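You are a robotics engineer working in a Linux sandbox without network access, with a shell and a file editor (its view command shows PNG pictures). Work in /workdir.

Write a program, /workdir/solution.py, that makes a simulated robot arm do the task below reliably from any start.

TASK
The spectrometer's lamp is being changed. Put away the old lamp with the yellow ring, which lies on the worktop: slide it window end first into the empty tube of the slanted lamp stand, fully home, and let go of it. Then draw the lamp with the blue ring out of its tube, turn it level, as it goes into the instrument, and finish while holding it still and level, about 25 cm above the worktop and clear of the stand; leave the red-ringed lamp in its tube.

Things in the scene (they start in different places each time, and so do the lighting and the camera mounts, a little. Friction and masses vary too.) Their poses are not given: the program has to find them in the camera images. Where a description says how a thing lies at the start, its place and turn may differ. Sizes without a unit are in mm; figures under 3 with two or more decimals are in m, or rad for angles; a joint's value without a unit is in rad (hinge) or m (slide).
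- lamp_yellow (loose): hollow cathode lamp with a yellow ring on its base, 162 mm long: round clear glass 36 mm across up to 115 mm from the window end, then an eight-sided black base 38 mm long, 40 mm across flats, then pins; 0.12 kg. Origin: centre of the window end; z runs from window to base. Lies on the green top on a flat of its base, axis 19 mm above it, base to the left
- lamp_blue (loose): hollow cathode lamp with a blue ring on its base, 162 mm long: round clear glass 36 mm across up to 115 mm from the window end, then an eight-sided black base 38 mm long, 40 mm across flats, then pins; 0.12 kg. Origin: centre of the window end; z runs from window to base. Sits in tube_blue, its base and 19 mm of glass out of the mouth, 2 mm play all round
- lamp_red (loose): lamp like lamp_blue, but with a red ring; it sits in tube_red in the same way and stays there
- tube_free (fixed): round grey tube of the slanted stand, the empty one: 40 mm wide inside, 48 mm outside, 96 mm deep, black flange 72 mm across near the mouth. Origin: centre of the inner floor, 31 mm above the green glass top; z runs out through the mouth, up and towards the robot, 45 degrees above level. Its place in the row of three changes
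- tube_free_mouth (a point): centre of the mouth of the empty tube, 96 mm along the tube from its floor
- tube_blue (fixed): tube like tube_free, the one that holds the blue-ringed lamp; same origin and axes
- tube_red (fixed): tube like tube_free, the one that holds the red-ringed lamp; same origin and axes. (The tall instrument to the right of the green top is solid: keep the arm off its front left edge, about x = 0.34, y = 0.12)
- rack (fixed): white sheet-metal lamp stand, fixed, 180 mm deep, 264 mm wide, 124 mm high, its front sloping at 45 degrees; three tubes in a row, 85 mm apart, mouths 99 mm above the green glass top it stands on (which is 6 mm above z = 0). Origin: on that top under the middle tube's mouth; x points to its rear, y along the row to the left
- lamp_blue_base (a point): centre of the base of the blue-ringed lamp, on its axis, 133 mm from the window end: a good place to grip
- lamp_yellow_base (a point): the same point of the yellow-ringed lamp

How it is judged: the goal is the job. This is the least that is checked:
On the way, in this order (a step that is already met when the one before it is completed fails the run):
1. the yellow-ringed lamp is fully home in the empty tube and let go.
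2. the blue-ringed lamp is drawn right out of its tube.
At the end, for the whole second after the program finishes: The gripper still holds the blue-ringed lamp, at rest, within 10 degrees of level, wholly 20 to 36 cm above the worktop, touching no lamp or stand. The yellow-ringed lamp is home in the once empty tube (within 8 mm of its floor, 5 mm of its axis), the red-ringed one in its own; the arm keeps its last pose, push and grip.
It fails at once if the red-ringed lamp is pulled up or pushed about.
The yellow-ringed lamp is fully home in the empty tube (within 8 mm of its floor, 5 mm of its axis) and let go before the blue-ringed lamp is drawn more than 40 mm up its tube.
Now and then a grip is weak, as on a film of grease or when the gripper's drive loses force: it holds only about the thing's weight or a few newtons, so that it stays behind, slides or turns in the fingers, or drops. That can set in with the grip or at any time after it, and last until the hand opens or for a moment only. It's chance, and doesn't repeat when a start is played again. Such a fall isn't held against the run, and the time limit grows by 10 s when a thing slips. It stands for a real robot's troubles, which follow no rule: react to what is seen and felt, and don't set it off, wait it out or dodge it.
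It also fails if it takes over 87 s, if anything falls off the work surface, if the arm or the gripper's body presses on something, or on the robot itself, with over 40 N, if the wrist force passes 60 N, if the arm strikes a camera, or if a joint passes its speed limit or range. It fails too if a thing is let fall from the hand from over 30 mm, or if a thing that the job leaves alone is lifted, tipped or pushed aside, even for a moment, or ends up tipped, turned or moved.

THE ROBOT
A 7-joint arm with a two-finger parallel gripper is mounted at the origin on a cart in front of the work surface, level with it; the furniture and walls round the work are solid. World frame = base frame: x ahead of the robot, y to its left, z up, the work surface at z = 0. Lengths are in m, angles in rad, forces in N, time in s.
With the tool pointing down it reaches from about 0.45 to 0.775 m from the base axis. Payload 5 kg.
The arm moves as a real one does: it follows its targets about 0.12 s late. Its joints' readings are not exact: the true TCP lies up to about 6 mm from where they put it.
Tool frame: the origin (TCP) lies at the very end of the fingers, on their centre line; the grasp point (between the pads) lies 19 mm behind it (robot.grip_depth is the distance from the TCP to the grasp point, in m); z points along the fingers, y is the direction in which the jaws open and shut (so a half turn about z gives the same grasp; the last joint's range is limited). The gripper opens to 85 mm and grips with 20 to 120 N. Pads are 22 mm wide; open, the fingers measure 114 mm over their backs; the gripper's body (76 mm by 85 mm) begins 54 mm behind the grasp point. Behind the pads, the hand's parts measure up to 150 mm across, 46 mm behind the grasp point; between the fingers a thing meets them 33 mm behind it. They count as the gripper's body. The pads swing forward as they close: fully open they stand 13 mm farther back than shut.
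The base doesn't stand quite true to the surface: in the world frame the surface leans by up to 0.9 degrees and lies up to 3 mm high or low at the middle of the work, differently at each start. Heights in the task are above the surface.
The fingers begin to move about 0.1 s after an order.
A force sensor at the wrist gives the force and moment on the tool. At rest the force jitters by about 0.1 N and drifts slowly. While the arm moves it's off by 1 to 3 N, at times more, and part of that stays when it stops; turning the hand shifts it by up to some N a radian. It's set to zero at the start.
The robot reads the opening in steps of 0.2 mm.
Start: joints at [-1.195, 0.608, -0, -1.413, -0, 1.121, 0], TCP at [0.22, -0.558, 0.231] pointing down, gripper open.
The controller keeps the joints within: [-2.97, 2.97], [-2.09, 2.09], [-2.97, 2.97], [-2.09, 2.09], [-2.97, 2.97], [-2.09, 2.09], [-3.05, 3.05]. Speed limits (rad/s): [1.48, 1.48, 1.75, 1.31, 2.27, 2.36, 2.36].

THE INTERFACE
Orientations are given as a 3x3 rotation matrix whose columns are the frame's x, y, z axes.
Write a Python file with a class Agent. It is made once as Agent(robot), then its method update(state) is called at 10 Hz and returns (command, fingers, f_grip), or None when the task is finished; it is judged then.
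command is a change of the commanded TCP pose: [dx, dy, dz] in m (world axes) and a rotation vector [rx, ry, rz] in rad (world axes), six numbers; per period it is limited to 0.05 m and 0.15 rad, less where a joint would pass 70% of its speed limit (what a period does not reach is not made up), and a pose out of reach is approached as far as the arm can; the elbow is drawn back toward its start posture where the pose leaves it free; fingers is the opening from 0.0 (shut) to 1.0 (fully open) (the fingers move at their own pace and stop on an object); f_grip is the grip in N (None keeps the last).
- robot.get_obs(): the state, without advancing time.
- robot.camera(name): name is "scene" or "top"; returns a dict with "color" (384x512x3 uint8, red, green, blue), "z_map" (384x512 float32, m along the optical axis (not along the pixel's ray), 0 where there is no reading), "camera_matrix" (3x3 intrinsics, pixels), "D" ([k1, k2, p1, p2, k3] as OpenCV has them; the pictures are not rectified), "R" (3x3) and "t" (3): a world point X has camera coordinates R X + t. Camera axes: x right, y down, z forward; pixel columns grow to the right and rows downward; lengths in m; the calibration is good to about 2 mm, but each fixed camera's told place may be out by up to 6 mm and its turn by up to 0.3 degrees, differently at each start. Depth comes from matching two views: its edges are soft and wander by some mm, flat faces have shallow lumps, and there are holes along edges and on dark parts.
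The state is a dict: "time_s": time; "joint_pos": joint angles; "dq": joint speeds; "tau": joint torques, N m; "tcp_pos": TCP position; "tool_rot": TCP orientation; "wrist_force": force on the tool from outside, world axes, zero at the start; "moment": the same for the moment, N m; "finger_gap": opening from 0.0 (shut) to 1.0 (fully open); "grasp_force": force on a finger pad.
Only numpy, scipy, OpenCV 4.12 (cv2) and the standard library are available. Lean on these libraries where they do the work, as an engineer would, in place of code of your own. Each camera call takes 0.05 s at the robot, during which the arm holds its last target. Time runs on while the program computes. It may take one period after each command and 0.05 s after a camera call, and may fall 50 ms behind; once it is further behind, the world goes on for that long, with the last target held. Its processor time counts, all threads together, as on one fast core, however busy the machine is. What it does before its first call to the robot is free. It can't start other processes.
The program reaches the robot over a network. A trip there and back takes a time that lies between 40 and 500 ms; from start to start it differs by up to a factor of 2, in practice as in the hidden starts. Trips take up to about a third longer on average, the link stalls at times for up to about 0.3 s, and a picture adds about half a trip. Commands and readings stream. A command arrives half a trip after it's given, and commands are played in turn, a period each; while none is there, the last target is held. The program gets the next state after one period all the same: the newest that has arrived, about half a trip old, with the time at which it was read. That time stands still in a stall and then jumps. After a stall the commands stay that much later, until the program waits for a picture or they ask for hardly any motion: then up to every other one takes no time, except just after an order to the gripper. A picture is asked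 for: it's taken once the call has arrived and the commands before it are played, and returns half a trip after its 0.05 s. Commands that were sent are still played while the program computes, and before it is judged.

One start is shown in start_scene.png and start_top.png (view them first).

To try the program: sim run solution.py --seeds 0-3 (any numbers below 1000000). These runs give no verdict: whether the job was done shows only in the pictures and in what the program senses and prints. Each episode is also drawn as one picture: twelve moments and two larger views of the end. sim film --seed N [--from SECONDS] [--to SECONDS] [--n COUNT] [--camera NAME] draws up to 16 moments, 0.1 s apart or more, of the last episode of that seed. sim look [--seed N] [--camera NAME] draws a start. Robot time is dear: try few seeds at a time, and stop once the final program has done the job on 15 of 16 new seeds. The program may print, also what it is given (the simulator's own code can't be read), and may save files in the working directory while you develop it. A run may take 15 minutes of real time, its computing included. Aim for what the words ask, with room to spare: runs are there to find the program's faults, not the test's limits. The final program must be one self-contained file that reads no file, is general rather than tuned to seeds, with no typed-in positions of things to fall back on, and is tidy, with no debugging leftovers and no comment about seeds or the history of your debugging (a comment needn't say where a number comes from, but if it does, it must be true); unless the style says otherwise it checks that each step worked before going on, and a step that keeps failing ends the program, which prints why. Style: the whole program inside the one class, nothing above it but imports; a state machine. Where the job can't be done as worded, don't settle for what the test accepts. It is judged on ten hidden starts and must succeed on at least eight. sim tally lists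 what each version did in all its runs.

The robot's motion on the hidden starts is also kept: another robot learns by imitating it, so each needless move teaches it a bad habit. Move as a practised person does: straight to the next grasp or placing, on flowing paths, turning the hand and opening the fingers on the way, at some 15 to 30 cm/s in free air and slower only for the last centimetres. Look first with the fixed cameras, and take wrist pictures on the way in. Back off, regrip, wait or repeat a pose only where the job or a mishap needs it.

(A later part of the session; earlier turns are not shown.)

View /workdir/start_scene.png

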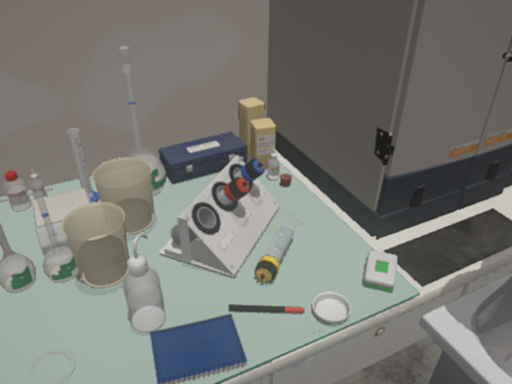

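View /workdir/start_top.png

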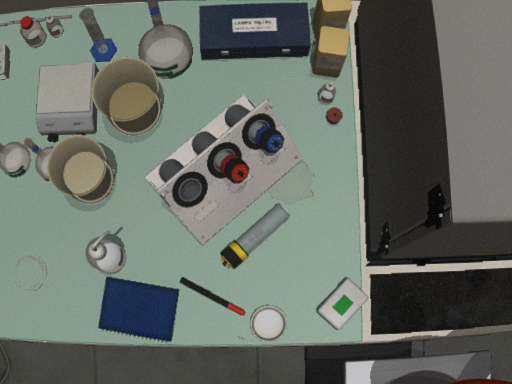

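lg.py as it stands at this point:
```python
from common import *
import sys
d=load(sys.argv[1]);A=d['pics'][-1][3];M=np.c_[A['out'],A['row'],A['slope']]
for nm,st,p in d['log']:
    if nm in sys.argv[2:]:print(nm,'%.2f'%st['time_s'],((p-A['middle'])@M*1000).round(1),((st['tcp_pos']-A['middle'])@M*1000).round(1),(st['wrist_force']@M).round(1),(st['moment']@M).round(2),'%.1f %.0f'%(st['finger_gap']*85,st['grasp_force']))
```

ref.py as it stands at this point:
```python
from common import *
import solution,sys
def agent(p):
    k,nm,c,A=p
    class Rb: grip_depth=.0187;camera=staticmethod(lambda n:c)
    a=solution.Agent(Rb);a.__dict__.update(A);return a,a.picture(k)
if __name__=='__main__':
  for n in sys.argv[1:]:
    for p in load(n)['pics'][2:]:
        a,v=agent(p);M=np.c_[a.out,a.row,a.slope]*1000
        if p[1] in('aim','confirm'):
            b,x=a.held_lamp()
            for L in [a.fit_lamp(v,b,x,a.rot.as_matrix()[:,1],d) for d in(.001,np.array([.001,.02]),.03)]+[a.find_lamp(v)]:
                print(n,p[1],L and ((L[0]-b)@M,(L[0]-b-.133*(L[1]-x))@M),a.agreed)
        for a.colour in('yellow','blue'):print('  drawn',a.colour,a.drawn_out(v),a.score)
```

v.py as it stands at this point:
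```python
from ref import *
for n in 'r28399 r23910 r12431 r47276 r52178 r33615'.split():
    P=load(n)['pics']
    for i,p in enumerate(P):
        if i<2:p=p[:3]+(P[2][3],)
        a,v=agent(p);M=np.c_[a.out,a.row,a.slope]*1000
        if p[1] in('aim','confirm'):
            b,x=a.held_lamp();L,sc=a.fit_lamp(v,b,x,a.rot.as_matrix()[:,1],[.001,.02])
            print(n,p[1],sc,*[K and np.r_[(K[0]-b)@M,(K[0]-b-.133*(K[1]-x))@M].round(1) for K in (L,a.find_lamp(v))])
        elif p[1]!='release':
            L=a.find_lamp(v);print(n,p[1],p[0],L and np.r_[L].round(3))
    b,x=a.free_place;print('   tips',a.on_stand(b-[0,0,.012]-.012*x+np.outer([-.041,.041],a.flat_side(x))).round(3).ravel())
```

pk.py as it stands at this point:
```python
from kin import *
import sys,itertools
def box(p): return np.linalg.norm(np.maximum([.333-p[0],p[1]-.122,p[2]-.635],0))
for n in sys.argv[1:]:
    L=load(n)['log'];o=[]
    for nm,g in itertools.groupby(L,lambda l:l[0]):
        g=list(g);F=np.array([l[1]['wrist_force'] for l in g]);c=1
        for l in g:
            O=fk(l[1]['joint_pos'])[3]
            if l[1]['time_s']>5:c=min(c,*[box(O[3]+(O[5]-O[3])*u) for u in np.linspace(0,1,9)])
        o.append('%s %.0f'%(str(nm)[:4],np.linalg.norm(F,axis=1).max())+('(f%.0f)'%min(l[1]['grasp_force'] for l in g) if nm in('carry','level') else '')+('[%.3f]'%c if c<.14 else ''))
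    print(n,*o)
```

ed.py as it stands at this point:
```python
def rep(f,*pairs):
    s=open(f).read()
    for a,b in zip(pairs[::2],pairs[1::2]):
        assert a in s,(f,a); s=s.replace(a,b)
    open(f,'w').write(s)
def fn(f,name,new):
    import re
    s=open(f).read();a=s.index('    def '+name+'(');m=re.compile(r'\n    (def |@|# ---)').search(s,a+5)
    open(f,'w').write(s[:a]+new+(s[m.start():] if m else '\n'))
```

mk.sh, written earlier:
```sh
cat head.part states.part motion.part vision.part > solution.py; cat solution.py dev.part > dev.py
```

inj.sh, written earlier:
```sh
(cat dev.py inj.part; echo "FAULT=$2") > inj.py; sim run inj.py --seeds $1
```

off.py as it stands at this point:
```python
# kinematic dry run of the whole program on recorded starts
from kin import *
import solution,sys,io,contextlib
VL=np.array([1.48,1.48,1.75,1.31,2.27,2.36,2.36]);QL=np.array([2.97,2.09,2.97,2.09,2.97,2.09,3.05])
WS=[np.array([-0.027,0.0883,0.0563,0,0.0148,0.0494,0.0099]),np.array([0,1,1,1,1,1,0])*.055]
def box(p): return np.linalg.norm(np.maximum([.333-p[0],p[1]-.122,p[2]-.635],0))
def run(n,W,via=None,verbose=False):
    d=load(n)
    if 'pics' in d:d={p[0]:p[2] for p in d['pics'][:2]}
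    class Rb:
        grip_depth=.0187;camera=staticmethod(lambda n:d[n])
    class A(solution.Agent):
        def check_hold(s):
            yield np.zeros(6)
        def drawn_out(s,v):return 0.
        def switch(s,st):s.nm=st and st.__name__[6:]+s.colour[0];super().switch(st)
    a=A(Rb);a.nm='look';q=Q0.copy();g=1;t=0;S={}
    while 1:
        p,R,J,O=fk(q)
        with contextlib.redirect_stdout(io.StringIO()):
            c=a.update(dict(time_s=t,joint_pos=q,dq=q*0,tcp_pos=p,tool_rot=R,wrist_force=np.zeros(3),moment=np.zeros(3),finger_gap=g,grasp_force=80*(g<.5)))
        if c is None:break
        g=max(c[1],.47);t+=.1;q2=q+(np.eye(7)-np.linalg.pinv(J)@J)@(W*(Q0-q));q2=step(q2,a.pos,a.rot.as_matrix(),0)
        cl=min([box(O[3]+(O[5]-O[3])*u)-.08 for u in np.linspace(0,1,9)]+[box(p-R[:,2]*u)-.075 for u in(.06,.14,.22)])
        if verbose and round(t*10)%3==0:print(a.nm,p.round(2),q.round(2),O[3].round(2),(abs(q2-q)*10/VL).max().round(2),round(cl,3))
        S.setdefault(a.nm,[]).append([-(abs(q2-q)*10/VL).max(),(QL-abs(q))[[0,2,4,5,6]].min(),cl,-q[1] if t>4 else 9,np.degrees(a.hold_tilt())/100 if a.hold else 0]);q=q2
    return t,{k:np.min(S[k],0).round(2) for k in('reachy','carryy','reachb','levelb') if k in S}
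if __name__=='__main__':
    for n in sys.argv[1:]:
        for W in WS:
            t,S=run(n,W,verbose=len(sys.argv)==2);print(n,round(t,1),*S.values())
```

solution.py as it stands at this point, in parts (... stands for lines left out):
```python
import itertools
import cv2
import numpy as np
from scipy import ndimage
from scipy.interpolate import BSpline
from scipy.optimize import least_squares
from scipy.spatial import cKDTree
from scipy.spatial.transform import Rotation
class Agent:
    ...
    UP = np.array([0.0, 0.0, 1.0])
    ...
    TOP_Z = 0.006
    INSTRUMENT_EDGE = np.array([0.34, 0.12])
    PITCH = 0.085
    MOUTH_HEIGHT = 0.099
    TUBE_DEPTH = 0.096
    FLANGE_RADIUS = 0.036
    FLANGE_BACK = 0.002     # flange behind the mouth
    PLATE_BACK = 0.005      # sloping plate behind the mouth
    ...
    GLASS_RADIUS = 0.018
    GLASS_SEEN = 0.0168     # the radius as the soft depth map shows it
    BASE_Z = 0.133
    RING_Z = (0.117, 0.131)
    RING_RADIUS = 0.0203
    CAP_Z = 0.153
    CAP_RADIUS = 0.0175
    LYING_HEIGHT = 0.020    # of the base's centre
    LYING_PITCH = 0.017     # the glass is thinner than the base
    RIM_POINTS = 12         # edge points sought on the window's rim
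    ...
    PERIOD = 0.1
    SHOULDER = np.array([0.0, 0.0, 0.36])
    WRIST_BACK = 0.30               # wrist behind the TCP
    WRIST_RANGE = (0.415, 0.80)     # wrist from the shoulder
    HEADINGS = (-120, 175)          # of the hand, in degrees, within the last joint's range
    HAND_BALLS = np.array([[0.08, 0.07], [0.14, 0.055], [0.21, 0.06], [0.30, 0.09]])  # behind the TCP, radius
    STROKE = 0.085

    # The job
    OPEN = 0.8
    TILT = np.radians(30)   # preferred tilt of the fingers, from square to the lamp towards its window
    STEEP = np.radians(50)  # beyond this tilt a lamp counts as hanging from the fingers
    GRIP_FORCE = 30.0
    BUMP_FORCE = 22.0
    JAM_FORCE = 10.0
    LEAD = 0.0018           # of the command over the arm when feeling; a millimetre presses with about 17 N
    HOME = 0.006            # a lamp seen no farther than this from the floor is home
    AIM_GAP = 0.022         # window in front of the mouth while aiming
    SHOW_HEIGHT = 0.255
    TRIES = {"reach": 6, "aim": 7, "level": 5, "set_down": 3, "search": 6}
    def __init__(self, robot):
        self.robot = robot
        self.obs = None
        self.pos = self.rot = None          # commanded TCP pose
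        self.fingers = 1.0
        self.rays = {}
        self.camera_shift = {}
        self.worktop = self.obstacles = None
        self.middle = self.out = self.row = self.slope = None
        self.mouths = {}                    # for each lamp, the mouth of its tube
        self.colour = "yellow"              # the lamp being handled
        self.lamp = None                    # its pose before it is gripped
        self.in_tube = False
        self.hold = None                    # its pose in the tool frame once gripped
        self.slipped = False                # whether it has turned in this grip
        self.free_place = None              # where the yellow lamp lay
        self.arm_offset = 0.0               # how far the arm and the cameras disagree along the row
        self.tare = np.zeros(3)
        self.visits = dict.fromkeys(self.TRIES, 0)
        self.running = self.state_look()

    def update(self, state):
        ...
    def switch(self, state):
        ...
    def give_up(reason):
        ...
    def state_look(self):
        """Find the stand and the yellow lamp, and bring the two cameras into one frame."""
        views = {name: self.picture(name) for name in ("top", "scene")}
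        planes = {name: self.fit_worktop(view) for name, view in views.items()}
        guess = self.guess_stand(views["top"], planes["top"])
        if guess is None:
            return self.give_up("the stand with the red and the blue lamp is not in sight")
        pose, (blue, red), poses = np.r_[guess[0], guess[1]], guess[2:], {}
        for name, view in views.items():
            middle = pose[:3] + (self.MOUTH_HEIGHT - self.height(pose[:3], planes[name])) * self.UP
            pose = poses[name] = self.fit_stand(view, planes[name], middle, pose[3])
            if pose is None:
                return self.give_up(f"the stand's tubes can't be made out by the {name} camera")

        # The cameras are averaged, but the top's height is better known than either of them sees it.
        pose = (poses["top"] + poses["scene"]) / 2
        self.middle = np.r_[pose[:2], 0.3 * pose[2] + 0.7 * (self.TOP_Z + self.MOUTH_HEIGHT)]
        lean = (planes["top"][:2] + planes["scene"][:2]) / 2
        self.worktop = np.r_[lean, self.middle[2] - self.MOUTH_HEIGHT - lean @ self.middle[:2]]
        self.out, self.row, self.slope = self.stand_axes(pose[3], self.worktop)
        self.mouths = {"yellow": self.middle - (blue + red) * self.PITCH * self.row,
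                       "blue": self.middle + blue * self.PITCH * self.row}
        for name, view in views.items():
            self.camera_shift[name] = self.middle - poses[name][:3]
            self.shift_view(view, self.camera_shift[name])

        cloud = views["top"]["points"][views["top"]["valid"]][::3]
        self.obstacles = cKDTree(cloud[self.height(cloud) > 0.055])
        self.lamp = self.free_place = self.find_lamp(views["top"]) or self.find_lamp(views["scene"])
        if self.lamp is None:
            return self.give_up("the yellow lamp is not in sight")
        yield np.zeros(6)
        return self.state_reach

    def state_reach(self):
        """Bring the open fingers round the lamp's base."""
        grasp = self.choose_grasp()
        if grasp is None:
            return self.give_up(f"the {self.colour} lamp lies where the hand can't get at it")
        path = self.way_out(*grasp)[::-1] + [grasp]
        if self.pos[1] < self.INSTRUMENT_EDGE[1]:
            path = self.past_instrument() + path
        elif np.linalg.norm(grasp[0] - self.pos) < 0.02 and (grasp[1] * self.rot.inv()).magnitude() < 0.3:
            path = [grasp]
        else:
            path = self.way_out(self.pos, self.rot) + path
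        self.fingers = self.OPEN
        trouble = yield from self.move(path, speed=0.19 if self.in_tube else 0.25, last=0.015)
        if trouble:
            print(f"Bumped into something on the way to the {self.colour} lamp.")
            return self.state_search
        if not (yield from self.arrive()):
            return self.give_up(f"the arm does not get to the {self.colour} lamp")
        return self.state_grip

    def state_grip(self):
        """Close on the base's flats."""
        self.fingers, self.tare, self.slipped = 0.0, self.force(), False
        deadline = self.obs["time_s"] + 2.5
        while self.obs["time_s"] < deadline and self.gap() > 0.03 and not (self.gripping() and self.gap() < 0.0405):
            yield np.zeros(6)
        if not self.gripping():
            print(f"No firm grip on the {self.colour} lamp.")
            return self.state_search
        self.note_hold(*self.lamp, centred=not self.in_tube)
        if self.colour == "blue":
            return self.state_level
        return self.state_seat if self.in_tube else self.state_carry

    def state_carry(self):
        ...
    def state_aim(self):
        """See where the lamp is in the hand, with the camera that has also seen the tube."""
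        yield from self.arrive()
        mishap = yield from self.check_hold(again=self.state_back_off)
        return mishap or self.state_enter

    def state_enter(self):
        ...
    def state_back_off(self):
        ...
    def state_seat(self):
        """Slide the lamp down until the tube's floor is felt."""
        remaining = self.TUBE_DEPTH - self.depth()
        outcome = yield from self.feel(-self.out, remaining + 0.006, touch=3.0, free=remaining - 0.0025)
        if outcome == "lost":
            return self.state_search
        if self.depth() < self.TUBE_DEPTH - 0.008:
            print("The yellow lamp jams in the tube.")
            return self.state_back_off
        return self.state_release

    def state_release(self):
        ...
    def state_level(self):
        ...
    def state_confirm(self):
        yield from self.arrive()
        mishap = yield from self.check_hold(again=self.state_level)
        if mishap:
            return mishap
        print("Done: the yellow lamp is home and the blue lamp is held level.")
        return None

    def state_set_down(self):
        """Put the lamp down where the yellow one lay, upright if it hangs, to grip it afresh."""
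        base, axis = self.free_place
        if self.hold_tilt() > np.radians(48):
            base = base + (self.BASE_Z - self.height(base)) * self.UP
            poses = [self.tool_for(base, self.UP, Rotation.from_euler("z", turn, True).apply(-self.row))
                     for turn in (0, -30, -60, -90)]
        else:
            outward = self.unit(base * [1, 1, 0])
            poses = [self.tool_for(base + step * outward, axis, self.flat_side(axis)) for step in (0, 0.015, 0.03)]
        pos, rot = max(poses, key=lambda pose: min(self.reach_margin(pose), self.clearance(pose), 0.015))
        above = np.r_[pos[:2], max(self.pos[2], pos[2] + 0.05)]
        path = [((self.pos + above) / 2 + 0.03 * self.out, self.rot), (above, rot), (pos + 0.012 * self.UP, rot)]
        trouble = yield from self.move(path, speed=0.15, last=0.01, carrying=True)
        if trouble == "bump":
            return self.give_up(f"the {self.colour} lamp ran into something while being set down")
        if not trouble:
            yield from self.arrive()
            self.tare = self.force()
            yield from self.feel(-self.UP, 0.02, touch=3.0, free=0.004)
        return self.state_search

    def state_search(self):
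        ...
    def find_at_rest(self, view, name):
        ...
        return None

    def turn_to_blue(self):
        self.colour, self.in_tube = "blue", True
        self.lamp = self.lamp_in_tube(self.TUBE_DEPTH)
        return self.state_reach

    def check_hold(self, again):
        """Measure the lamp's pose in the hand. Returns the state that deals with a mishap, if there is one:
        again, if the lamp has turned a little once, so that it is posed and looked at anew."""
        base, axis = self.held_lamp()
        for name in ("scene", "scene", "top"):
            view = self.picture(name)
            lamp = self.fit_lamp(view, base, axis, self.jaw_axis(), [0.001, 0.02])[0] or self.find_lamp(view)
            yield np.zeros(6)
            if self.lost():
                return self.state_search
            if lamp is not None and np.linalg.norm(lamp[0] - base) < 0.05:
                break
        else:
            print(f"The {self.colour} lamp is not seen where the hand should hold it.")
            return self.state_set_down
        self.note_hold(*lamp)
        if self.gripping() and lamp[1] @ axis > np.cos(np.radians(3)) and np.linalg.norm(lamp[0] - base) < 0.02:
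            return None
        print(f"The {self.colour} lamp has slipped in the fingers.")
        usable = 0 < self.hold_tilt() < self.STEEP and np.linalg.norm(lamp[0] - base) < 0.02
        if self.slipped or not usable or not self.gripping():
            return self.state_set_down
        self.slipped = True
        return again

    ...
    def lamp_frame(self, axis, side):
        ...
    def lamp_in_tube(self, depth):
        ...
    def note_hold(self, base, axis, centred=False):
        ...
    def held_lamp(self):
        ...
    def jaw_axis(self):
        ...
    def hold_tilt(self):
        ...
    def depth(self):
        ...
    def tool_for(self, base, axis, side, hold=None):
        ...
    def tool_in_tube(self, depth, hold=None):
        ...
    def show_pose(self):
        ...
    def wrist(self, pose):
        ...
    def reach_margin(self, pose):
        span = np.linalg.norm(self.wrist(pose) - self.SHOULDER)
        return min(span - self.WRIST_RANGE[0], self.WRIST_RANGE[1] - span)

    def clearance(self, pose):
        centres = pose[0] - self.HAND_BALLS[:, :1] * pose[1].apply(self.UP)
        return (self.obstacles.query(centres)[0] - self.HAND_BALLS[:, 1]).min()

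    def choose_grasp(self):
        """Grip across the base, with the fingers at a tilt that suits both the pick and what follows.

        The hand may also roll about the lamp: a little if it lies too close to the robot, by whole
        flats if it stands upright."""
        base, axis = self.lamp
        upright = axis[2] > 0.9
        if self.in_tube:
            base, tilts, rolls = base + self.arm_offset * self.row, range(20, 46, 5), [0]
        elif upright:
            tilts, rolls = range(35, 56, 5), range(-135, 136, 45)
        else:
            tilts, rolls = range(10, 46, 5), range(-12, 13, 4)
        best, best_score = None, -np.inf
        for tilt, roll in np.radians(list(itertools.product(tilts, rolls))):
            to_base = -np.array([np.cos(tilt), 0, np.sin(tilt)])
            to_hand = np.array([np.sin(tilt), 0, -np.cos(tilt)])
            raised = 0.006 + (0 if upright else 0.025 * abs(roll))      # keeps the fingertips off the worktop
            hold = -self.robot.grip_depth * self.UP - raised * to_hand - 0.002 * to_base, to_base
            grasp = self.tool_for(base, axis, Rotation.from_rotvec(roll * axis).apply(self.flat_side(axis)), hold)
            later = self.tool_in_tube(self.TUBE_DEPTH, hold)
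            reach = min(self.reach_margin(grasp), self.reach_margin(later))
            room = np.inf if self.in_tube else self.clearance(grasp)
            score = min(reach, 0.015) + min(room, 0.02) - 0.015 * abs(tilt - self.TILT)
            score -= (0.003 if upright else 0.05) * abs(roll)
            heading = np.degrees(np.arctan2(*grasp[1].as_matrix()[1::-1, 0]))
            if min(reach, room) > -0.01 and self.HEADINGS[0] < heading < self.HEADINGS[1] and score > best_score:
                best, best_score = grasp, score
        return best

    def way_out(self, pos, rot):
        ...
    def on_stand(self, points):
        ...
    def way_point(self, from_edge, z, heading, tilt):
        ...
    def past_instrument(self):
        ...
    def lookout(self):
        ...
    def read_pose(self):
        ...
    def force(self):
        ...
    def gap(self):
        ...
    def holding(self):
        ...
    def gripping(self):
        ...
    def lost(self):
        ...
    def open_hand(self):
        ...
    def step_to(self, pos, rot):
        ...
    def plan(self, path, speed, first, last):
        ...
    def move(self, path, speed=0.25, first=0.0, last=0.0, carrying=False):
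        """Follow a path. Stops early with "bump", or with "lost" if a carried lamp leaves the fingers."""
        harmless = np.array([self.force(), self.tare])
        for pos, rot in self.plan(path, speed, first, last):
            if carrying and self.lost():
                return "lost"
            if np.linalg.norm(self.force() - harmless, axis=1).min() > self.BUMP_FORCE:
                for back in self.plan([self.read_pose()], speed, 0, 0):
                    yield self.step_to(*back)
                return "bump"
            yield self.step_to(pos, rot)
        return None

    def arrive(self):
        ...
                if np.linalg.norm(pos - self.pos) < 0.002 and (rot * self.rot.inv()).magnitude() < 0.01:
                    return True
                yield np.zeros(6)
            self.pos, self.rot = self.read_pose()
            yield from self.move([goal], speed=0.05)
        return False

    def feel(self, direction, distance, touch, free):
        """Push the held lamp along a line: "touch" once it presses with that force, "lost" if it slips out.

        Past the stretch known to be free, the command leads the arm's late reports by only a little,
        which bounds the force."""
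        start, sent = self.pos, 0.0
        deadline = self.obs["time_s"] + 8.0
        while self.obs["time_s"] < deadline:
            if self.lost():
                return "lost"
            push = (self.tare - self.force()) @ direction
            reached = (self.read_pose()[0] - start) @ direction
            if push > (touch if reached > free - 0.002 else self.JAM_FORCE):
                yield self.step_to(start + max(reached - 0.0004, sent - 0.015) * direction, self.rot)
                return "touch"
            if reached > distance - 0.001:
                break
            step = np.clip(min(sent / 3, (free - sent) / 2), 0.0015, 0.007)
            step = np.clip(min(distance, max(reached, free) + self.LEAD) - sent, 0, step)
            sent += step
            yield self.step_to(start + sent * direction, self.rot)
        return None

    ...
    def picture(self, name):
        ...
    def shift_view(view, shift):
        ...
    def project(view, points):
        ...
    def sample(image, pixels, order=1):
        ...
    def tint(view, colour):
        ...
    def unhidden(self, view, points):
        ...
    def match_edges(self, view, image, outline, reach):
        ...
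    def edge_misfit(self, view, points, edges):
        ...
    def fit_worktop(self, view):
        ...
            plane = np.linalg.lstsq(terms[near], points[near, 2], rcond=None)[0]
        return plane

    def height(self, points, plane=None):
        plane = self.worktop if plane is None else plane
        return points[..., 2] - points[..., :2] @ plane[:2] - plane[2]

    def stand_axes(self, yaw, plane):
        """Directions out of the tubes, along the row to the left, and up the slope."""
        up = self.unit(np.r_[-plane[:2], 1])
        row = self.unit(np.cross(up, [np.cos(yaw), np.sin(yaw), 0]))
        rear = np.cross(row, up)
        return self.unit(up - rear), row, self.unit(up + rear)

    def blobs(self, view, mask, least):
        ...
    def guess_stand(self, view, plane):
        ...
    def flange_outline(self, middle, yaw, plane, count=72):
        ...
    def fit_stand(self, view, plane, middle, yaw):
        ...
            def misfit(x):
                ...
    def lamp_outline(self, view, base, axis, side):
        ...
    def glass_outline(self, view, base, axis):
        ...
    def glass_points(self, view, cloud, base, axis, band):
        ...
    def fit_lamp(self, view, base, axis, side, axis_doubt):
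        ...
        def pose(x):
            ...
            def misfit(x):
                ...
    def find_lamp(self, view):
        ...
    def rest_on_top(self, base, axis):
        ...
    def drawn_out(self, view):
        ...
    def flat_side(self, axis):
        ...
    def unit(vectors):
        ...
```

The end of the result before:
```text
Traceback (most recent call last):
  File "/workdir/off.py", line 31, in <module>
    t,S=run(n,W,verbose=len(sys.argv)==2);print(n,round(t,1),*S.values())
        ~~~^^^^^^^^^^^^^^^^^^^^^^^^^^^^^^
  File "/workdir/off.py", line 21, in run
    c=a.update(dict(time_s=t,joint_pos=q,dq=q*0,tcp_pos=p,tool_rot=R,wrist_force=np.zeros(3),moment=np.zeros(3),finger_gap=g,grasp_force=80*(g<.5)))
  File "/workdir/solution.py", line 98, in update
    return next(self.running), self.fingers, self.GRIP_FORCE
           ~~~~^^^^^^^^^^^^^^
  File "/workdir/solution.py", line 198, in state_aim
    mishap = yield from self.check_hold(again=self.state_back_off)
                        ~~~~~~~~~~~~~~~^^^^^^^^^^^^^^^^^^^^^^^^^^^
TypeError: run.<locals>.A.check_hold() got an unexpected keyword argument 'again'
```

```bash
cd /workdir; sed -i 's/check_hold(s)/check_hold(s,again)/' off.py
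OMP_NUM_THREADS=1 python3 off.py s0 s1 && { sh inj.sh 6 "('yellow','carry',10,39.3/85)"; sh inj.sh 7 "('yellow','x',0,None)"; sh inj.sh 9 "('blue','level',3,.55)"; sh inj.sh 2 "('yellow','carry',12,.55)"; }
```

```text
s0 17.4 [-0.52  0.39  0.03  0.67  0.  ] [-0.43  0.6   0.12  0.69  0.3 ] [-0.39  0.46  0.16  1.13  0.3 ] [-0.59  0.44  0.12  0.72  0.3 ]
s0 17.4 [-0.46  0.39  0.03  0.87  0.  ] [-0.44  0.59  0.12  0.71  0.3 ] [-0.39  0.46  0.16  1.13  0.3 ] [-0.59  0.45  0.12  0.73  0.3 ]
s1 17.4 [-0.58  0.4   0.03  0.51  0.  ] [-0.5   0.21  0.06  0.7   0.1 ] [-0.55  0.03  0.09  1.22  0.1 ] [-0.3   0.51  0.06  0.79  0.3 ]
s1 17.4 [-0.59  0.4   0.03  0.61  0.  ] [-0.5   0.2   0.06  0.71  0.1 ] [-0.55  0.05  0.09  1.21  0.1 ] [-0.3   0.51  0.06  0.81  0.3 ]
seed 6: ran (27.8 s, 0.42 s of it while the program computed)
  peaks (forces smoothed over 0.04 s; joint_speed as a share of its limit): {'wrist_N': 28.47, 'joint_speed': 0.45}
  printed:
    r75511
     >1.2 reach [-1.19  0.61  0.   -1.41  0.    1.12  0.  ] gap 0.0850 f 0 
     >7.7 grip [-1.4  -1.22  2.13 -1.74  0.65  0.94  1.65] gap 0.0680 f 0 
     >8.5 carry [-1.4  -1.22  2.14 -1.74  0.65  0.93  1.65] gap 0.0393 f 33 tilt 30.0
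       inj 0.0393 32.3
       inj 0.0394 25.2
       inj 0.0394 25.2
       inj 0.0394 25.2
     >11.5 aim [-1.88 -0.73  2.18 -1.57  0.52  1.39 -0.33] gap 0.0394 f 25 tilt 30.0
       inj 0.0394 25.2
      hold [ 3.8 -3.9 -1.4] [-0.  -0.   0.8]
     >12.6 enter [-1.91 -0.9   2.09 -1.46  0.67  1.48 -0.51] gap 0.0394 f 25 tilt 30.8
       inj 0.0394 25.2
       inj 0.0394 25.2
       inj 0.0394 25.2
     >14.3 seat [-1.9  -1.    2.02 -1.41  0.78  1.51 -0.54] gap 0.0394 f 25 tilt 30.8
       inj 0.0394 25.2
       inj 0.0394 25.2
       inj 0.0394 25.2
       inj 0.0394 25.2
       inj 0.0394 25.2
       inj 0.0394 25.2
       inj 0.0394 25.2
       inj 0.0394 25.2
     >18.3 release [-2.01 -1.21  2.03 -1.18  0.92  1.54 -0.5 ] gap 0.0394 f 26 tilt 30.8
      drawn 0.0004999999999999909 depth 0.0974 off 0.0039
     >18.9 reach [-2.01 -1.21  2.03 -1.18  0.93  1.54 -0.51] gap 0.0501 f 0 tilt 30.8
     >21.9 grip [-2.13 -1.22  2.02 -1.17  0.89  1.55 -0.62] gap 0.0680 f 0 tilt 30.8
     >22.8 level [-2.13 -1.22  2.01 -1.16  0.9   1.55 -0.62] gap 0.0393 f 34 tilt 30.0
     >25.1 confirm [-1.76 -0.82  1.85 -1.71  1.06  1.06 -0.83] gap 0.0393 f 33 tilt 30.0
      hold [-2.5  0.1 -2.2] [0.3 0.  0.3]
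    Done: the yellow lamp is home and the blue lamp is held level.
     >26.2 None [-1.71 -0.75  1.9  -1.8   1.23  0.82 -0.95] gap 0.0393 f 33 tilt 30.4
seed 6 drawn, picture: /workdir/pics/film_27_6.png
1 run
seed 7: ran (29.0 s, 0.39 s of it while the program computed)
  peaks (forces smoothed over 0.04 s; joint_speed as a share of its limit): {'wrist_N': 33.8, 'joint_speed': 0.47}
  printed:
    r11353
     >1.2 reach [-1.2   0.61 -0.   -1.41 -0.    1.12 -0.  ] gap 0.0850 f 0 
     >7.8 grip [-1.4  -1.23  2.15 -1.71  0.63  0.91  1.63] gap 0.0680 f 0 
     >8.5 carry [-1.4  -1.23  2.15 -1.71  0.63  0.91  1.62] gap 0.0393 f 33 tilt 30.0
     >11.4 aim [-2.01 -0.71  2.18 -1.59  0.5   1.32 -0.35] gap 0.0393 f 33 tilt 30.0
      hold [ 3.8 -0.6 -2.8] [-0.  -0.   0.6]
     >12.6 enter [-2.08 -0.92  2.1  -1.42  0.66  1.46 -0.62] gap 0.0393 f 33 tilt 30.6
      hold [0. 0. 9.] [0. 0. 0.]
    The yellow lamp does not go into the tube as aimed.
     >14.0 back_off [-2.08 -1.01  2.05 -1.39  0.76  1.47 -0.65] gap 0.0393 f 34 tilt 30.6
     >14.5 aim [-2.06 -1.02  2.02 -1.4   0.77  1.48 -0.67] gap 0.0393 f 33 tilt 30.6
      hold [ 0.1  0.2 -9.2] [-0.  -0.  -0.2]
     >15.4 enter [-2.03 -1.    1.98 -1.44  0.77  1.5  -0.69] gap 0.0393 f 33 tilt 30.4
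     >17.1 seat [-2.07 -1.06  1.98 -1.35  0.81  1.53 -0.67] gap 0.0393 f 33 tilt 30.4
     >20.3 release [-2.18 -1.24  2.02 -1.11  0.93  1.55 -0.59] gap 0.0393 f 33 tilt 30.4
      drawn -0.0015000000000000074 depth 0.0958 off 0.0004
     >20.8 reach [-2.18 -1.24  2.01 -1.11  0.93  1.55 -0.59] gap 0.0537 f 0 tilt 30.4
     >23.6 grip [-2.04 -1.22  2.02 -1.15  0.94  1.55 -0.49] gap 0.0680 f 0 tilt 30.4
     >24.2 level [-2.04 -1.23  2.02 -1.14  0.94  1.56 -0.49] gap 0.0393 f 35 tilt 30.0
     >26.5 confirm [-1.66 -0.81  1.82 -1.76  1.05  1.03 -0.75] gap 0.0393 f 35 tilt 30.0
      hold [ 0.7 -1.4 -1.8] [ 0.5 -0.   0.5]
    Done: the yellow lamp is home and the blue lamp is held level.
     >27.4 None [-1.62 -0.72  1.87 -1.88  1.22  0.77 -0.91] gap 0.0393 f 35 tilt 30.7
seed 7 drawn, picture: /workdir/pics/film_28_7.png
1 run
seed 9: ran (29.89 s, 0.39 s of it while the program computed)
  peaks (forces smoothed over 0.04 s; joint_speed as a share of its limit): {'wrist_N': 34.6, 'joint_speed': 0.47}
  printed:
    r50659
     >1.2 reach [-1.2   0.61  0.   -1.41  0.    1.12  0.  ] gap 0.0850 f 0 
     >7.8 grip [-1.66 -1.29  2.12 -1.53  0.64  1.    1.61] gap 0.0680 f 0 
     >8.4 carry [-1.66 -1.3   2.12 -1.53  0.64  1.    1.61] gap 0.0393 f 34 tilt 30.0
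     >11.6 aim [-1.86 -0.88  2.21 -1.31  0.63  1.53 -0.17] gap 0.0393 f 33 tilt 30.0
      hold [ 4.6 -0.9  0.3] [-0.  -0.   0.6]
     >12.5 enter [-1.88 -1.    2.13 -1.21  0.75  1.6  -0.27] gap 0.0393 f 33 tilt 30.6
     >14.3 seat [-1.89 -1.11  2.05 -1.15  0.87  1.63 -0.3 ] gap 0.0393 f 33 tilt 30.6
     >16.9 release [-2.02 -1.31  2.03 -0.87  1.01  1.67 -0.23] gap 0.0393 f 33 tilt 30.6
      drawn 0.0004999999999999909 depth 0.093 off 0.0009
     >17.3 reach [-2.02 -1.31  2.02 -0.88  1.02  1.67 -0.24] gap 0.0488 f 0 tilt 30.6
     >20.5 grip [-2.23 -1.31  1.99 -0.91  0.97  1.66 -0.48] gap 0.0680 f 0 tilt 30.6
     >21.2 level [-2.23 -1.31  1.98 -0.91  0.98  1.66 -0.49] gap 0.0391 f 33 tilt 30.0
       inj 0.0391 33.1
    The blue lamp slipped out of the fingers.
     >22.0 search [-2.19 -1.28  1.96 -0.98  0.97  1.66 -0.52] gap 0.0466 f 0 tilt 30.0
      drawn -0.0010000000000000078 depth 0.0115 off 0.0009
     >22.5 reach [-2.1  -1.18  1.92 -1.16  0.92  1.66 -0.6 ] gap 0.0574 f 0 tilt 30.0
     >24.3 grip [-2.23 -1.31  1.99 -0.91  0.98  1.66 -0.48] gap 0.0680 f 0 tilt 30.0
     >25.0 level [-2.23 -1.32  1.98 -0.9   0.99  1.66 -0.48] gap 0.0393 f 32 tilt 30.0
     >27.3 confirm [-1.94 -0.96  1.87 -1.48  1.13  1.16 -0.77] gap 0.0393 f 32 tilt 30.0
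      hold [-1.6 -1.5 -2.8] [ 0.3 -0.   0.3]
    Done: the yellow lamp is home and the blue lamp is held level.
     >28.4 None [-1.93 -0.9   1.94 -1.57  1.29  0.92 -0.9 ] gap 0.0393 f 32 tilt 30.4
seed 9 drawn, picture: /workdir/pics/film_29_9.png
1 run
seed 2: stopped at 15.42 s: the force at the wrist passed 60 N (15.42 s, 1.02 s of it while the program computed)
  peaks (forces smoothed over 0.04 s; joint_speed as a share of its limit): {'wrist_N': 60.37, 'joint_speed': 0.48}
  printed:
    r12431
     >1.3 reach [-1.2   0.61  0.   -1.41  0.    1.12  0.  ] gap 0.0850 f 0 
     >7.8 grip [-1.49 -1.09  2.26 -1.91  0.53  0.54  1.3 ] gap 0.0680 f 0 
     >8.5 carry [-1.49 -1.09  2.26 -1.91  0.55  0.54  1.29] gap 0.0399 f 31 tilt 30.0
       inj 0.0399 30.9
    The yellow lamp slipped out of the fingers.
     >10.3 search [-1.61 -0.57  2.2  -1.88  0.31  0.9   0.58] gap 0.0467 f 0 tilt 30.0
      drawn None depth -0.0731 off 0.0
     >10.8 reach [-1.72 -0.57  2.22 -1.77  0.4   1.11  0.13] gap 0.0526 f 0 tilt 30.0
seed 2 drawn, picture: /workdir/pics/film_30_2.png
1 run
```

View /workdir/pics/film_30_2.png

```bash
cd /workdir; cp data/r12431.pkl data/rdrop.pkl; python3 lg.py r12431 reach | tail -8; cat > v.py <<'E'
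from ref import *
a,v=agent(load('rdrop')['pics'][-1]);b,x=a.find_lamp(v);print(b,x,a.height(b),a.on_stand(b),a.on_stand(b-.133*x),a.on_stand(b-[0,0,.012]-.012*x+np.outer([-.041,.041],a.flat_side(x))))
E
python3 v.py; python3 pk.py r50659 r11353
```

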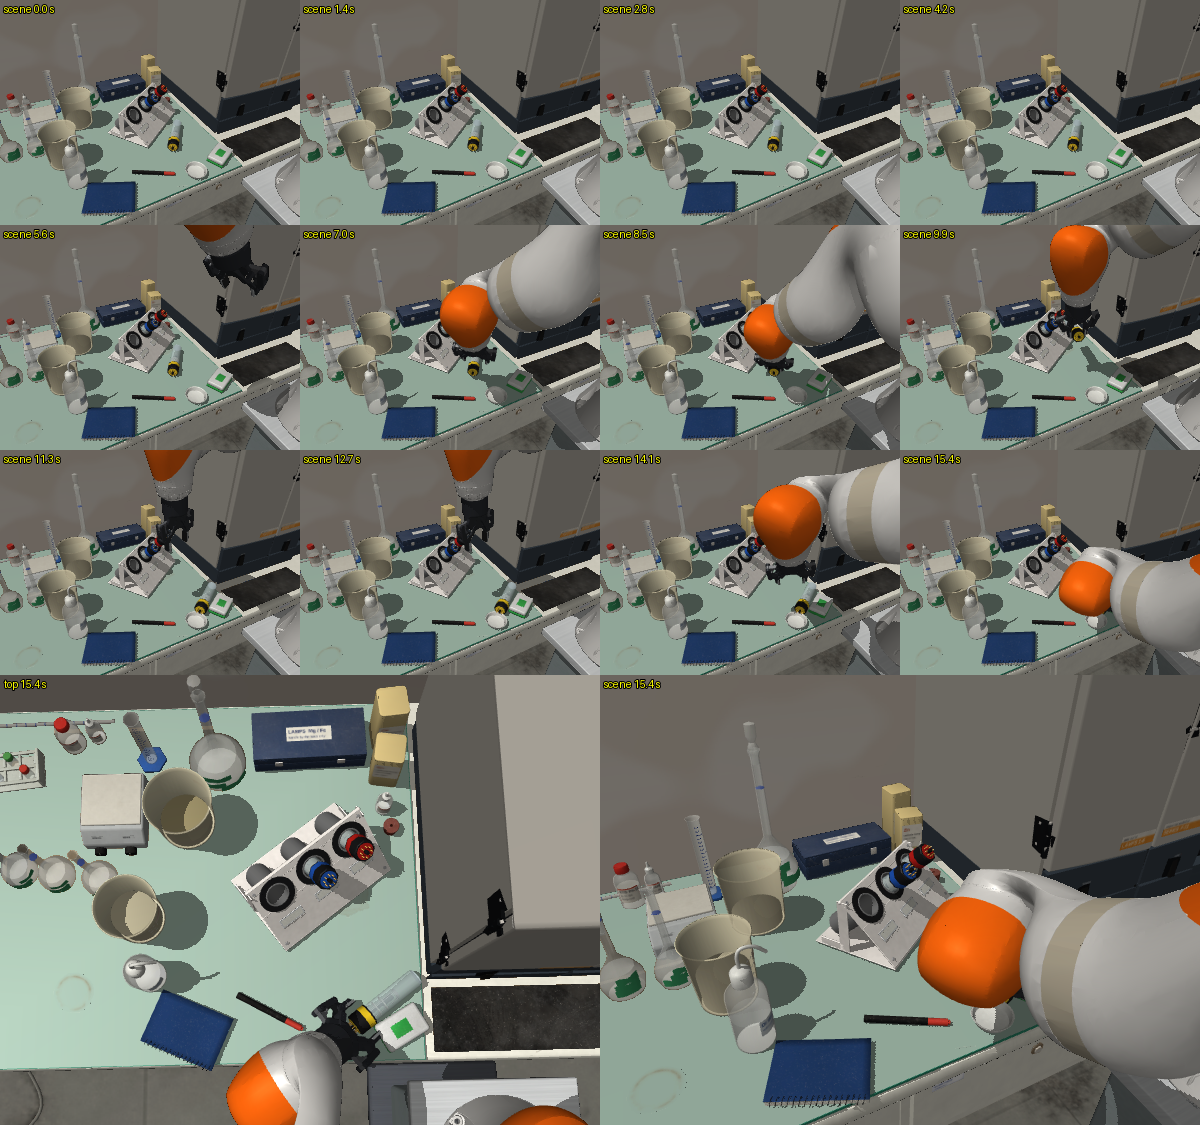

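```text
reach 14.51 [ 137.2   96.  -251.9] [ 174.9  131.  -196.1] [0.4 1.3 0.4] [-0.47  0.04  0.45] 68.0 0
reach 14.65 [ 134.5   92.9 -254.8] [ 161.3  120.7 -220.2] [-0.2  1.8 -0.2] [-0.54  0.05  0.49] 68.0 0
reach 14.75 [ 132.8   90.9 -256.5] [ 152.7  112.4 -232.9] [-0.4  0.3 -0.1] [-0.53  0.03  0.5 ] 68.0 0
reach 14.82 [ 132.8   90.9 -256.5] [ 147.6  107.2 -239.8] [-0.4  0.4 -0.3] [-0.51  0.02  0.49] 68.0 0
reach 14.95 [ 132.8   90.9 -256.5] [ 141.8  101.  -246.9] [ 0.3  0.5 -0.1] [-0.51  0.02  0.49] 68.0 0
reach 15.05 [ 132.8   90.9 -256.5] [ 138.7   97.5 -250.4] [0.2 0.8 0.6] [-0.5   0.01  0.48] 68.0 0
reach 15.12 [ 132.8   90.9 -256.5] [ 136.6   95.1 -252.6] [0.3 0.7 0.6] [-0.5   0.02  0.49] 68.0 0
reach 15.16 [ 132.8   90.9 -256.5] [ 135.7   94.1 -253.6] [0.1 0.8 0.4] [-0.5   0.02  0.48] 68.0 0
[0.2637 0.2489 0.0247] [-0.6035  0.797   0.0253] 0.019999999999999997 [ 0.1388  0.1008 -0.2505] [ 0.1366 -0.0322 -0.2515] [[ 0.1009  0.089  -0.2305]
 [ 0.1595  0.0884 -0.2879]]
r50659 look 0 reac 2 grip 1 carr 4(f33) aim 4 ente 4 seat 9 rele 35 reac 5 grip 3 leve 7(f33) sear 4 reac 4 grip 5 leve 6(f32) conf 4 None 3
r11353 look 0 reac 2 grip 1 carr 5(f33)[0.136] aim 3[0.136] ente 13 back 35 aim 3 ente 3 seat 13 rele 26 reac 4 grip 3 leve 4(f35) conf 4 None 4[0.140]
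```

```bash
cd /workdir; cat > v.py <<'E'
from ref import *
for n in 'r50659 r75511 r11353 r46790 r59644 r24147 r47276 r52178 r33615'.split():
    d=load(n);P=d['pics'];o=[]
    for i,p in enumerate(P):
        if i==1:p=p[:3]+(P[2][3],)
        if p[0]!='scene' or p[1] not in('look','aim','confirm'):continue
        a,v=agent(p);M=np.c_[a.out,a.row,a.slope]
        if i==1:pl=a.fit_worktop(v)
        r=a.fit_stand(v,pl,a.middle,np.arctan2(-a.row[0],a.row[1]));o+=[p[1][:3],((r[:3]-a.middle)@M*1000).round(1)]
    S=[l[1]['wrist_force']@M for l in d['log'] if l[0]=='seat'];S=np.array(S)-S[0]
    a,_=agent([p for p in P if p[1]=='release'][0])
    print(n,*o,'F',S[10:18].mean(0).round(1),round(a.depth()*1000,1))
E
python3 v.py
```

```text
r50659 loo [-0.  0.  0.] aim [-0.  -0.2 -0.1] con [-0.5 -0.4 -0. ] F [ 0.5 -1.4  0.6] 93.0
r75511 loo [-0. -0. -0.] aim [ 0.  -0.2 -0. ] con [-0.  -0.1  0.1] F [ 0.1 -0.  -0. ] 97.4
r11353 loo [ 0.  0. -0.] aim [-0.2 -0.4  0.2] aim [-0.2 -0.4  0.2] con [-0.7 -0.7  0.2] F [ 0.2 -0.6  0.3] 95.8
r46790 loo [-0.1 -0.1 -0. ] aim [0.  0.  0.1] con [-0.7 -0.9 -0. ] F [ 0.   0.1 -0.1] 95.2
r59644 loo [ 0.  0. -0.] aim [0.4 0.1 0.2] con [-0.  -0.1  0.1] con [-0.  -0.1  0.1] F [0.3 0.2 0.2] 96.1
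r24147 loo [0. 0. 0.] aim [-0.1 -0.1 -0. ] con [-0.3 -0.4  0. ] F [-0.8 -0.2 -0.3] 93.6
r47276 loo [ 0. -0.  0.] aim [0.1 0.  0.2] con [-0.2 -0.1  0.1] F [-0.   0.   0.4] 99.2
r52178 loo [0. 0. 0.] aim [ 0.3 -0.2  0. ] con [0.2 0.1 0.1] F [0.  0.1 0. ] 96.1
r33615 loo [ 0.  0. -0.] aim [ 0.1 -0.3  0.4] con [ 0.1 -0.1  0.3] con [-0.1 -0.1  0.3] F [ 0.   0.  -0.1] 96.9
```

```bash
cd /workdir; python3 - <<'E'
from ed import *
rep('states.part','def check_hold(self, again)','def check_hold(self, pictures, again)','check_hold(again=self.state_back_off)','check_hold(pictures=2, again=self.state_back_off)','check_hold(again=self.state_level)','check_hold(pictures=1, again=self.state_level)',
'''        for name in ("scene", "scene", "top"):
''','''        seen = []
        for name in ["scene"] * (pictures + 1) + ["top"]:
''','''            yield np.zeros(6)
            if self.lost():
                return self.state_search
            if lamp is not None and np.linalg.norm(lamp[0] - base) < 0.05:
                break
        else:
''','''            if lamp is not None and np.linalg.norm(lamp[0] - base) < 0.05:
                seen.append(lamp)
            if len(seen) == pictures:
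                break
        yield np.zeros(6)
        if self.lost():
            return self.state_search
        if not seen:
''','''        self.note_hold(*lamp)
        if self.gripping() and lamp[1] @ axis > np.cos(np.radians(3)) and np.linalg.norm(lamp[0] - base) < 0.02:
            return None
''','''        self.note_hold(*np.mean(seen, axis=0))
        seen_base, seen_axis = self.held_lamp()
        firm = self.gripping() and np.linalg.norm(seen_base - base) < 0.02
        if firm and seen_axis @ axis > np.cos(np.radians(3)):
            return None
''','''        usable = 0 < self.hold_tilt() < self.STEEP and np.linalg.norm(lamp[0] - base) < 0.02
        if self.slipped or not usable or not self.gripping():
''','''        if self.slipped or not firm or not 0 < self.hold_tilt() < self.STEEP:
''','remaining - 0.0025','remaining - 0.0035','np.radians(48)','self.STEEP',
'''        cloud = views["top"]["points"][views["top"]["valid"]][::3]
        self.obstacles = cKDTree(cloud[self.height(cloud) > 0.055])
''','','''            return self.give_up("the yellow lamp is not in sight")
''','''            return self.give_up("the yellow lamp is not in sight")
        self.map_obstacles(views["top"])
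''')
fn('states.part','state_reach','''    def state_reach(self):
        """Bring the open fingers round the lamp's base, by feel where something may lie under their tips."""
        grasp = self.choose_grasp()
        if grasp is None:
            return self.give_up(f"the {self.colour} lamp lies where the hand can't get at it")
        pos, rot = grasp
        by_feel = 0.0 if self.in_tube else self.doubtful_descent(grasp)
        path = [(pos + by_feel * self.UP, rot)]
        if self.pos[1] < self.INSTRUMENT_EDGE[1]:
            path = self.past_instrument() + self.way_out(*path[0]) + path
        elif np.linalg.norm(pos - self.pos) > 0.02 or (rot * self.rot.inv()).magnitude() > 0.3:
            path = self.way_out(self.pos, self.rot) + self.way_out(*path[0])[::-1] + path
        self.fingers = self.NARROW if by_feel else self.OPEN
        trouble = yield from self.move(path, speed=0.19 if self.in_tube else 0.25, last=0.015)
        if trouble:
            print(f"Bumped into something on the way to the {self.colour} lamp.")
            return self.state_search
        if not (yield from self.arrive()):
            return self.give_up(f"the arm does not get to the {self.colour} lamp")
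        self.tare = self.force()
        if by_feel and (yield from self.feel(-self.UP, by_feel, touch=4.0, free=0.0, carrying=False)):
            yield from self.move([(self.pos + 0.003 * self.UP, rot)])   # the pads swing forward as they close
        return self.state_grip
''')
rep('states.part','self.fingers, self.tare, self.slipped = 0.0, self.force(), False','self.fingers, self.slipped = 0.0, False')
rep('motion.part','touch, free):','touch, free, carrying=True):','''Push the held lamp along a line: "touch" once it presses with that force, "lost" if it slips out.''','''Feel along a line: "touch" once the hand presses with that force, "lost" if a carried lamp slips out.''',
'''            if self.lost():
                return "lost"
            push''','''            if carrying and self.lost():
                return "lost"
            push''','''    def choose_grasp(''','''    def doubtful_descent(self, pose):
        """How much of the way down to a grasp the open fingertips may not be free."""
        tips = pose[0] + pose[1].apply([[0, -0.037, -0.008], [0, 0.037, -0.008]])
        apart = np.linalg.norm(self.clutter[:, None, :2] - tips[:, :2], axis=2).min(1)
        under = self.clutter[apart < 0.018, 2]
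        return np.clip(under.max() + 0.010 - tips[:, 2].min(), 0, 0.02) if len(under) > 8 else 0.0

    def choose_grasp(''')
rep('vision.part','''    def stand_axes(''','''    def map_obstacles(self, view):
        """Note the tall things that the hand must avoid, and the low ones, the lamp apart, for the fingertips."""
        height = cv2.medianBlur(self.height(view["points"]).astype(np.float32), 3)[view["valid"]]
        cloud = view["points"][view["valid"]]
        base, axis = self.lamp
        lamp = (np.linalg.norm(np.cross(cloud - base, axis), axis=1) < 0.036) & (abs((cloud - base) @ axis + 0.05) < 0.095)
        self.obstacles = cKDTree(cloud[height > 0.055][::3])
        self.clutter = cloud[(height > 0.006) & (height <= 0.055) & ~lamp]

    def stand_axes(''')
rep('vision.part','''        lamp = (np.linalg.norm(np.cross(cloud - base, axis), axis=1) < 0.036) & (abs((cloud - base) @ axis + 0.05) < 0.095)
''','''        lamp = np.linalg.norm(np.cross(cloud - base, axis), axis=1) < 0.036
        lamp &= abs((cloud - base) @ axis + 0.05) < 0.095
''')
rep('head.part','self.worktop = self.obstacles = None','self.worktop = self.obstacles = self.clutter = None','    OPEN = 0.8\n','    OPEN = 0.8\n    NARROW = 0.68\n')
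rep('off.py','check_hold(s,again)','check_hold(s,pictures,again)')
rep('dev.part',"'obstacles')","'obstacles','clutter')","    def drawn_out","""    def doubtful_descent(s,p):
        d=super().doubtful_descent(p)
        if d:print('  by feel',d)
        return d
    def drawn_out""")
rep('inj.part',"if FAULT[3] is None and not s.done:","if FAULT[1]=='x' and not s.done:")
E
sh mk.sh; OMP_NUM_THREADS=1 python3 off.py s{0..7} | awk 'NR%2{print $1,$2}' && { sh inj.sh 2 "('yellow','carry',12,.55)"; sh inj.sh 6 "('yellow','carry',10,42.5/85)" ; }
```

```text
s0 17.4
s1 17.4
s2 17.1
s3 17.7
s4 18.0
s5 17.0
s6 17.6
s7 17.4
seed 2: ran (53.3 s, 2.28 s of it while the program computed)
  peaks (forces smoothed over 0.04 s; joint_speed as a share of its limit): {'wrist_N': 29.97, 'joint_speed': 0.48}
  printed:
    r12431
     >1.3 reach [-1.2   0.61  0.   -1.41  0.    1.12 -0.  ] gap 0.0850 f 0 
     >7.8 grip [-1.49 -1.09  2.26 -1.91  0.53  0.54  1.3 ] gap 0.0680 f 0 
     >8.5 carry [-1.49 -1.09  2.26 -1.91  0.54  0.54  1.29] gap 0.0399 f 32 tilt 30.0
       inj 0.0399 30.9
    The yellow lamp slipped out of the fingers.
     >10.3 search [-1.59 -0.57  2.19 -1.89  0.31  0.88  0.62] gap 0.0467 f 0 tilt 30.0
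      drawn None depth -0.0731 off 0.0
     >10.9 reach [-1.72 -0.58  2.2  -1.76  0.41  1.12  0.11] gap 0.0610 f 0 tilt 30.0
      by feel 0.02
     >19.3 grip [-1.16 -1.24  2.13 -2.02  0.6   0.77  1.64] gap 0.0578 f 6 tilt 30.0
     >20.0 carry [-1.16 -1.22  2.13 -2.03  0.58  0.77  1.66] gap 0.0385 f 30 tilt 40.0
     >23.0 aim [-1.76 -0.56  2.22 -1.72  0.45  1.13 -0.2 ] gap 0.0378 f 30 tilt 40.0
      hold [ 3.8 -2.8 -3.2] [-1.7 -1.7 13.8]
    The yellow lamp has slipped in the fingers.
     >25.0 set_down [-1.8  -0.78  2.11 -1.58  0.68  1.26 -0.46] gap 0.0378 f 30 tilt 53.9
     >30.6 search [-1.91 -1.25  2.03 -1.27  0.78  1.8  -0.51] gap 0.0378 f 31 tilt 53.9
      drawn None depth -0.0064 off 0.0
     >31.3 reach [-1.91 -1.25  2.02 -1.27  0.78  1.8  -0.51] gap 0.0509 f 0 tilt 53.9
     >35.1 grip [-2.02 -1.35  2.11 -1.08  0.69  2.04 -0.47] gap 0.0680 f 0 tilt 53.9
     >35.8 carry [-2.02 -1.35  2.12 -1.08  0.68  2.05 -0.47] gap 0.0393 f 35 tilt 35.0
     >37.6 aim [-1.72 -0.91  1.88 -1.55  0.74  1.57 -0.56] gap 0.0391 f 38 tilt 35.0
      hold [-3.1 -0.7  1.3] [-0. -0.  2.]
     >39.3 enter [-1.75 -0.95  1.93 -1.54  0.83  1.44 -0.56] gap 0.0391 f 38 tilt 37.0
     >41.0 seat [-1.76 -0.97  1.96 -1.54  0.86  1.39 -0.56] gap 0.0391 f 38 tilt 37.0
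     >44.3 release [-1.9  -1.13  2.05 -1.33  0.95  1.38 -0.51] gap 0.0391 f 39 tilt 37.0
      drawn -0.0005000000000000083 depth 0.0952 off 0.0007
     >44.8 reach [-1.9  -1.13  2.04 -1.33  0.95  1.38 -0.52] gap 0.0498 f 0 tilt 37.0
     >47.6 grip [-2.08 -1.2   2.04 -1.17  0.89  1.53 -0.58] gap 0.0680 f 0 tilt 37.0
     >48.3 level [-2.08 -1.21  2.03 -1.16  0.9   1.53 -0.58] gap 0.0391 f 34 tilt 30.0
     >50.5 confirm [-1.78 -0.84  1.87 -1.67  1.03  1.1  -0.81] gap 0.0391 f 33 tilt 30.0
      hold [-1.5 -0.  -1.6] [ 0.5 -0.   0.5]
    Done: the yellow lamp is home and the blue lamp is held level.
     >51.7 None [-1.75 -0.76  1.92 -1.78  1.24  0.83 -0.97] gap 0.0391 f 33 tilt 30.7
seed 2 drawn, picture: /workdir/pics/film_31_2.png
1 run
seed 6: ran (88.38 s, 4.4 s of it while the program computed)
  peaks (forces smoothed over 0.04 s; joint_speed as a share of its limit): {'wrist_N': 35.58, 'joint_speed': 0.69}
  printed:
    r75511
     >1.2 reach [-1.2   0.61 -0.   -1.41 -0.    1.12  0.  ] gap 0.0850 f 0 
     >7.6 grip [-1.33 -1.19  2.14 -1.83  0.64  0.78  1.75] gap 0.0680 f 0 
     >8.3 carry [-1.34 -1.19  2.15 -1.83  0.63  0.78  1.75] gap 0.0402 f 29 tilt 30.0
       inj 0.0401 30.3
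       inj 0.0425 0.0
       inj 0.0425 0.0
       inj 0.0425 0.0
     >11.5 aim [-1.89 -0.72  2.2  -1.57  0.51  1.39 -0.33] gap 0.0425 f 0 tilt 30.0
       inj 0.0425 0.0
    The yellow lamp is not seen where the hand should hold it.
     >15.0 set_down [-1.91 -0.89  2.1  -1.45  0.66  1.48 -0.5 ] gap 0.0425 f 0 tilt 30.0
       inj 0.0425 0.0
       inj 0.0425 0.0
       inj 0.0425 0.0
       inj 0.0425 0.0
       inj 0.0425 0.0
       inj 0.0425 0.0
       inj 0.0425 0.0
       inj 0.0425 0.0
       inj 0.0425 0.0
       inj 0.0425 0.0
       inj 0.0425 0.0
       inj 0.0425 0.0
       inj 0.0425 0.0
       inj 0.0425 0.0
       inj 0.0425 0.0
       inj 0.0425 0.0
       inj 0.0425 0.0
       inj 0.0425 0.0
       inj 0.0425 0.0
       inj 0.0425 0.0
     >24.9 search [-1.44 -1.26  2.13 -1.64  0.66  0.98  1.66] gap 0.0425 f 0 tilt 30.0
      drawn None depth 0.095 off 0.0
      drawn None depth 0.095 off 0.0
     >25.4 reach [-1.45 -1.26  2.13 -1.64  0.66  0.98  1.66] gap 0.0519 f 0 tilt 30.0
     >31.0 grip [-1.12 -1.24  2.2  -2.04  0.4   0.43  1.41] gap 0.0680 f 0 tilt 30.0
     >31.7 carry [-1.13 -1.23  2.2  -2.04  0.37  0.42  1.44] gap 0.0397 f 31 tilt 45.0
     >34.1 aim [-1.84 -0.49  2.32 -1.78  0.37  0.99 -0.2 ] gap 0.0391 f 34 tilt 45.0
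      hold [ 3.1 -2.8 -4.5] [-0.6  0.3  7.9]
    The yellow lamp has slipped in the fingers.
     >38.1 set_down [-1.76 -0.8   1.98 -1.69  0.79  1.2  -0.61] gap 0.0391 f 34 tilt 53.0
     >43.4 search [-1.82 -1.22  2.06 -1.34  0.8   1.8  -0.45] gap 0.0391 f 36 tilt 53.0
      drawn None depth -0.0125 off 0.0
     >43.9 reach [-1.82 -1.22  2.05 -1.34  0.8   1.8  -0.46] gap 0.0522 f 0 tilt 53.0
     >50.8 grip [-2.22 -1.14  2.4  -1.36  0.96  1.92  0.12] gap 0.0680 f 0 tilt 53.0
     >51.6 carry [-2.21 -1.15  2.38 -1.36  0.98  1.93  0.12] gap 0.0391 f 35 tilt 35.0
     >53.8 aim [-1.86 -0.8   2.05 -1.55  0.65  1.54 -0.42] gap 0.0388 f 36 tilt 35.0
      hold [-22.6  -3.1  -1.7] [-0.1 -0.8  3.1]
    The yellow lamp has slipped in the fingers.
     >56.1 set_down [-1.83 -0.9   2.   -1.54  0.75  1.41 -0.57] gap 0.0388 f 36 tilt 38.1
     >63.7 search [-1.39 -1.37  2.07 -1.51  0.6   1.13  1.79] gap 0.0388 f 37 tilt 38.1
      drawn None depth 0.0902 off 0.0
      drawn None depth 0.0902 off 0.0
     >64.3 reach [-1.39 -1.37  2.08 -1.51  0.59  1.13  1.79] gap 0.0568 f 0 tilt 38.1
     >68.8 grip [-1.49 -1.28  2.1  -1.58  0.67  1.08  1.61] gap 0.0680 f 0 tilt 38.1
     >69.4 carry [-1.49 -1.28  2.11 -1.59  0.66  1.08  1.61] gap 0.0401 f 12 tilt 30.0
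     >72.4 aim [-1.86 -0.74  2.16 -1.57  0.53  1.4  -0.31] gap 0.0396 f 30 tilt 30.0
      hold [ 4.2 -3.  -1.3] [-0.  -0.   0.9]
     >73.9 enter [-1.91 -0.9   2.09 -1.46  0.66  1.48 -0.51] gap 0.0396 f 30 tilt 30.9
     >75.6 seat [-1.9  -1.    2.02 -1.41  0.78  1.51 -0.54] gap 0.0396 f 30 tilt 30.9
     >79.4 release [-2.01 -1.21  2.03 -1.18  0.92  1.54 -0.5 ] gap 0.0396 f 31 tilt 30.9
      drawn 0.0004999999999999909 depth 0.0967 off 0.003
     >79.9 reach [-2.01 -1.21  2.03 -1.18  0.93  1.54 -0.51] gap 0.0503 f 0 tilt 30.9
     >82.7 grip [-2.13 -1.22  2.02 -1.16  0.9   1.55 -0.62] gap 0.0680 f 0 tilt 30.9
     >83.4 level [-2.13 -1.22  2.01 -1.16  0.9   1.55 -0.63] gap 0.0393 f 33 tilt 30.0
     >85.7 confirm [-1.76 -0.82  1.85 -1.71  1.06  1.06 -0.83] gap 0.0393 f 33 tilt 30.0
      hold [-2.6 -0.8 -2.1] [0.3 0.  0.3]
    Done: the yellow lamp is home and the blue lamp is held level.
     >86.8 None [-1.71 -0.75  1.9  -1.8   1.24  0.82 -0.95] gap 0.0393 f 33 tilt 30.4
seed 6 drawn, picture: /workdir/pics/film_32_6.png
1 run
```

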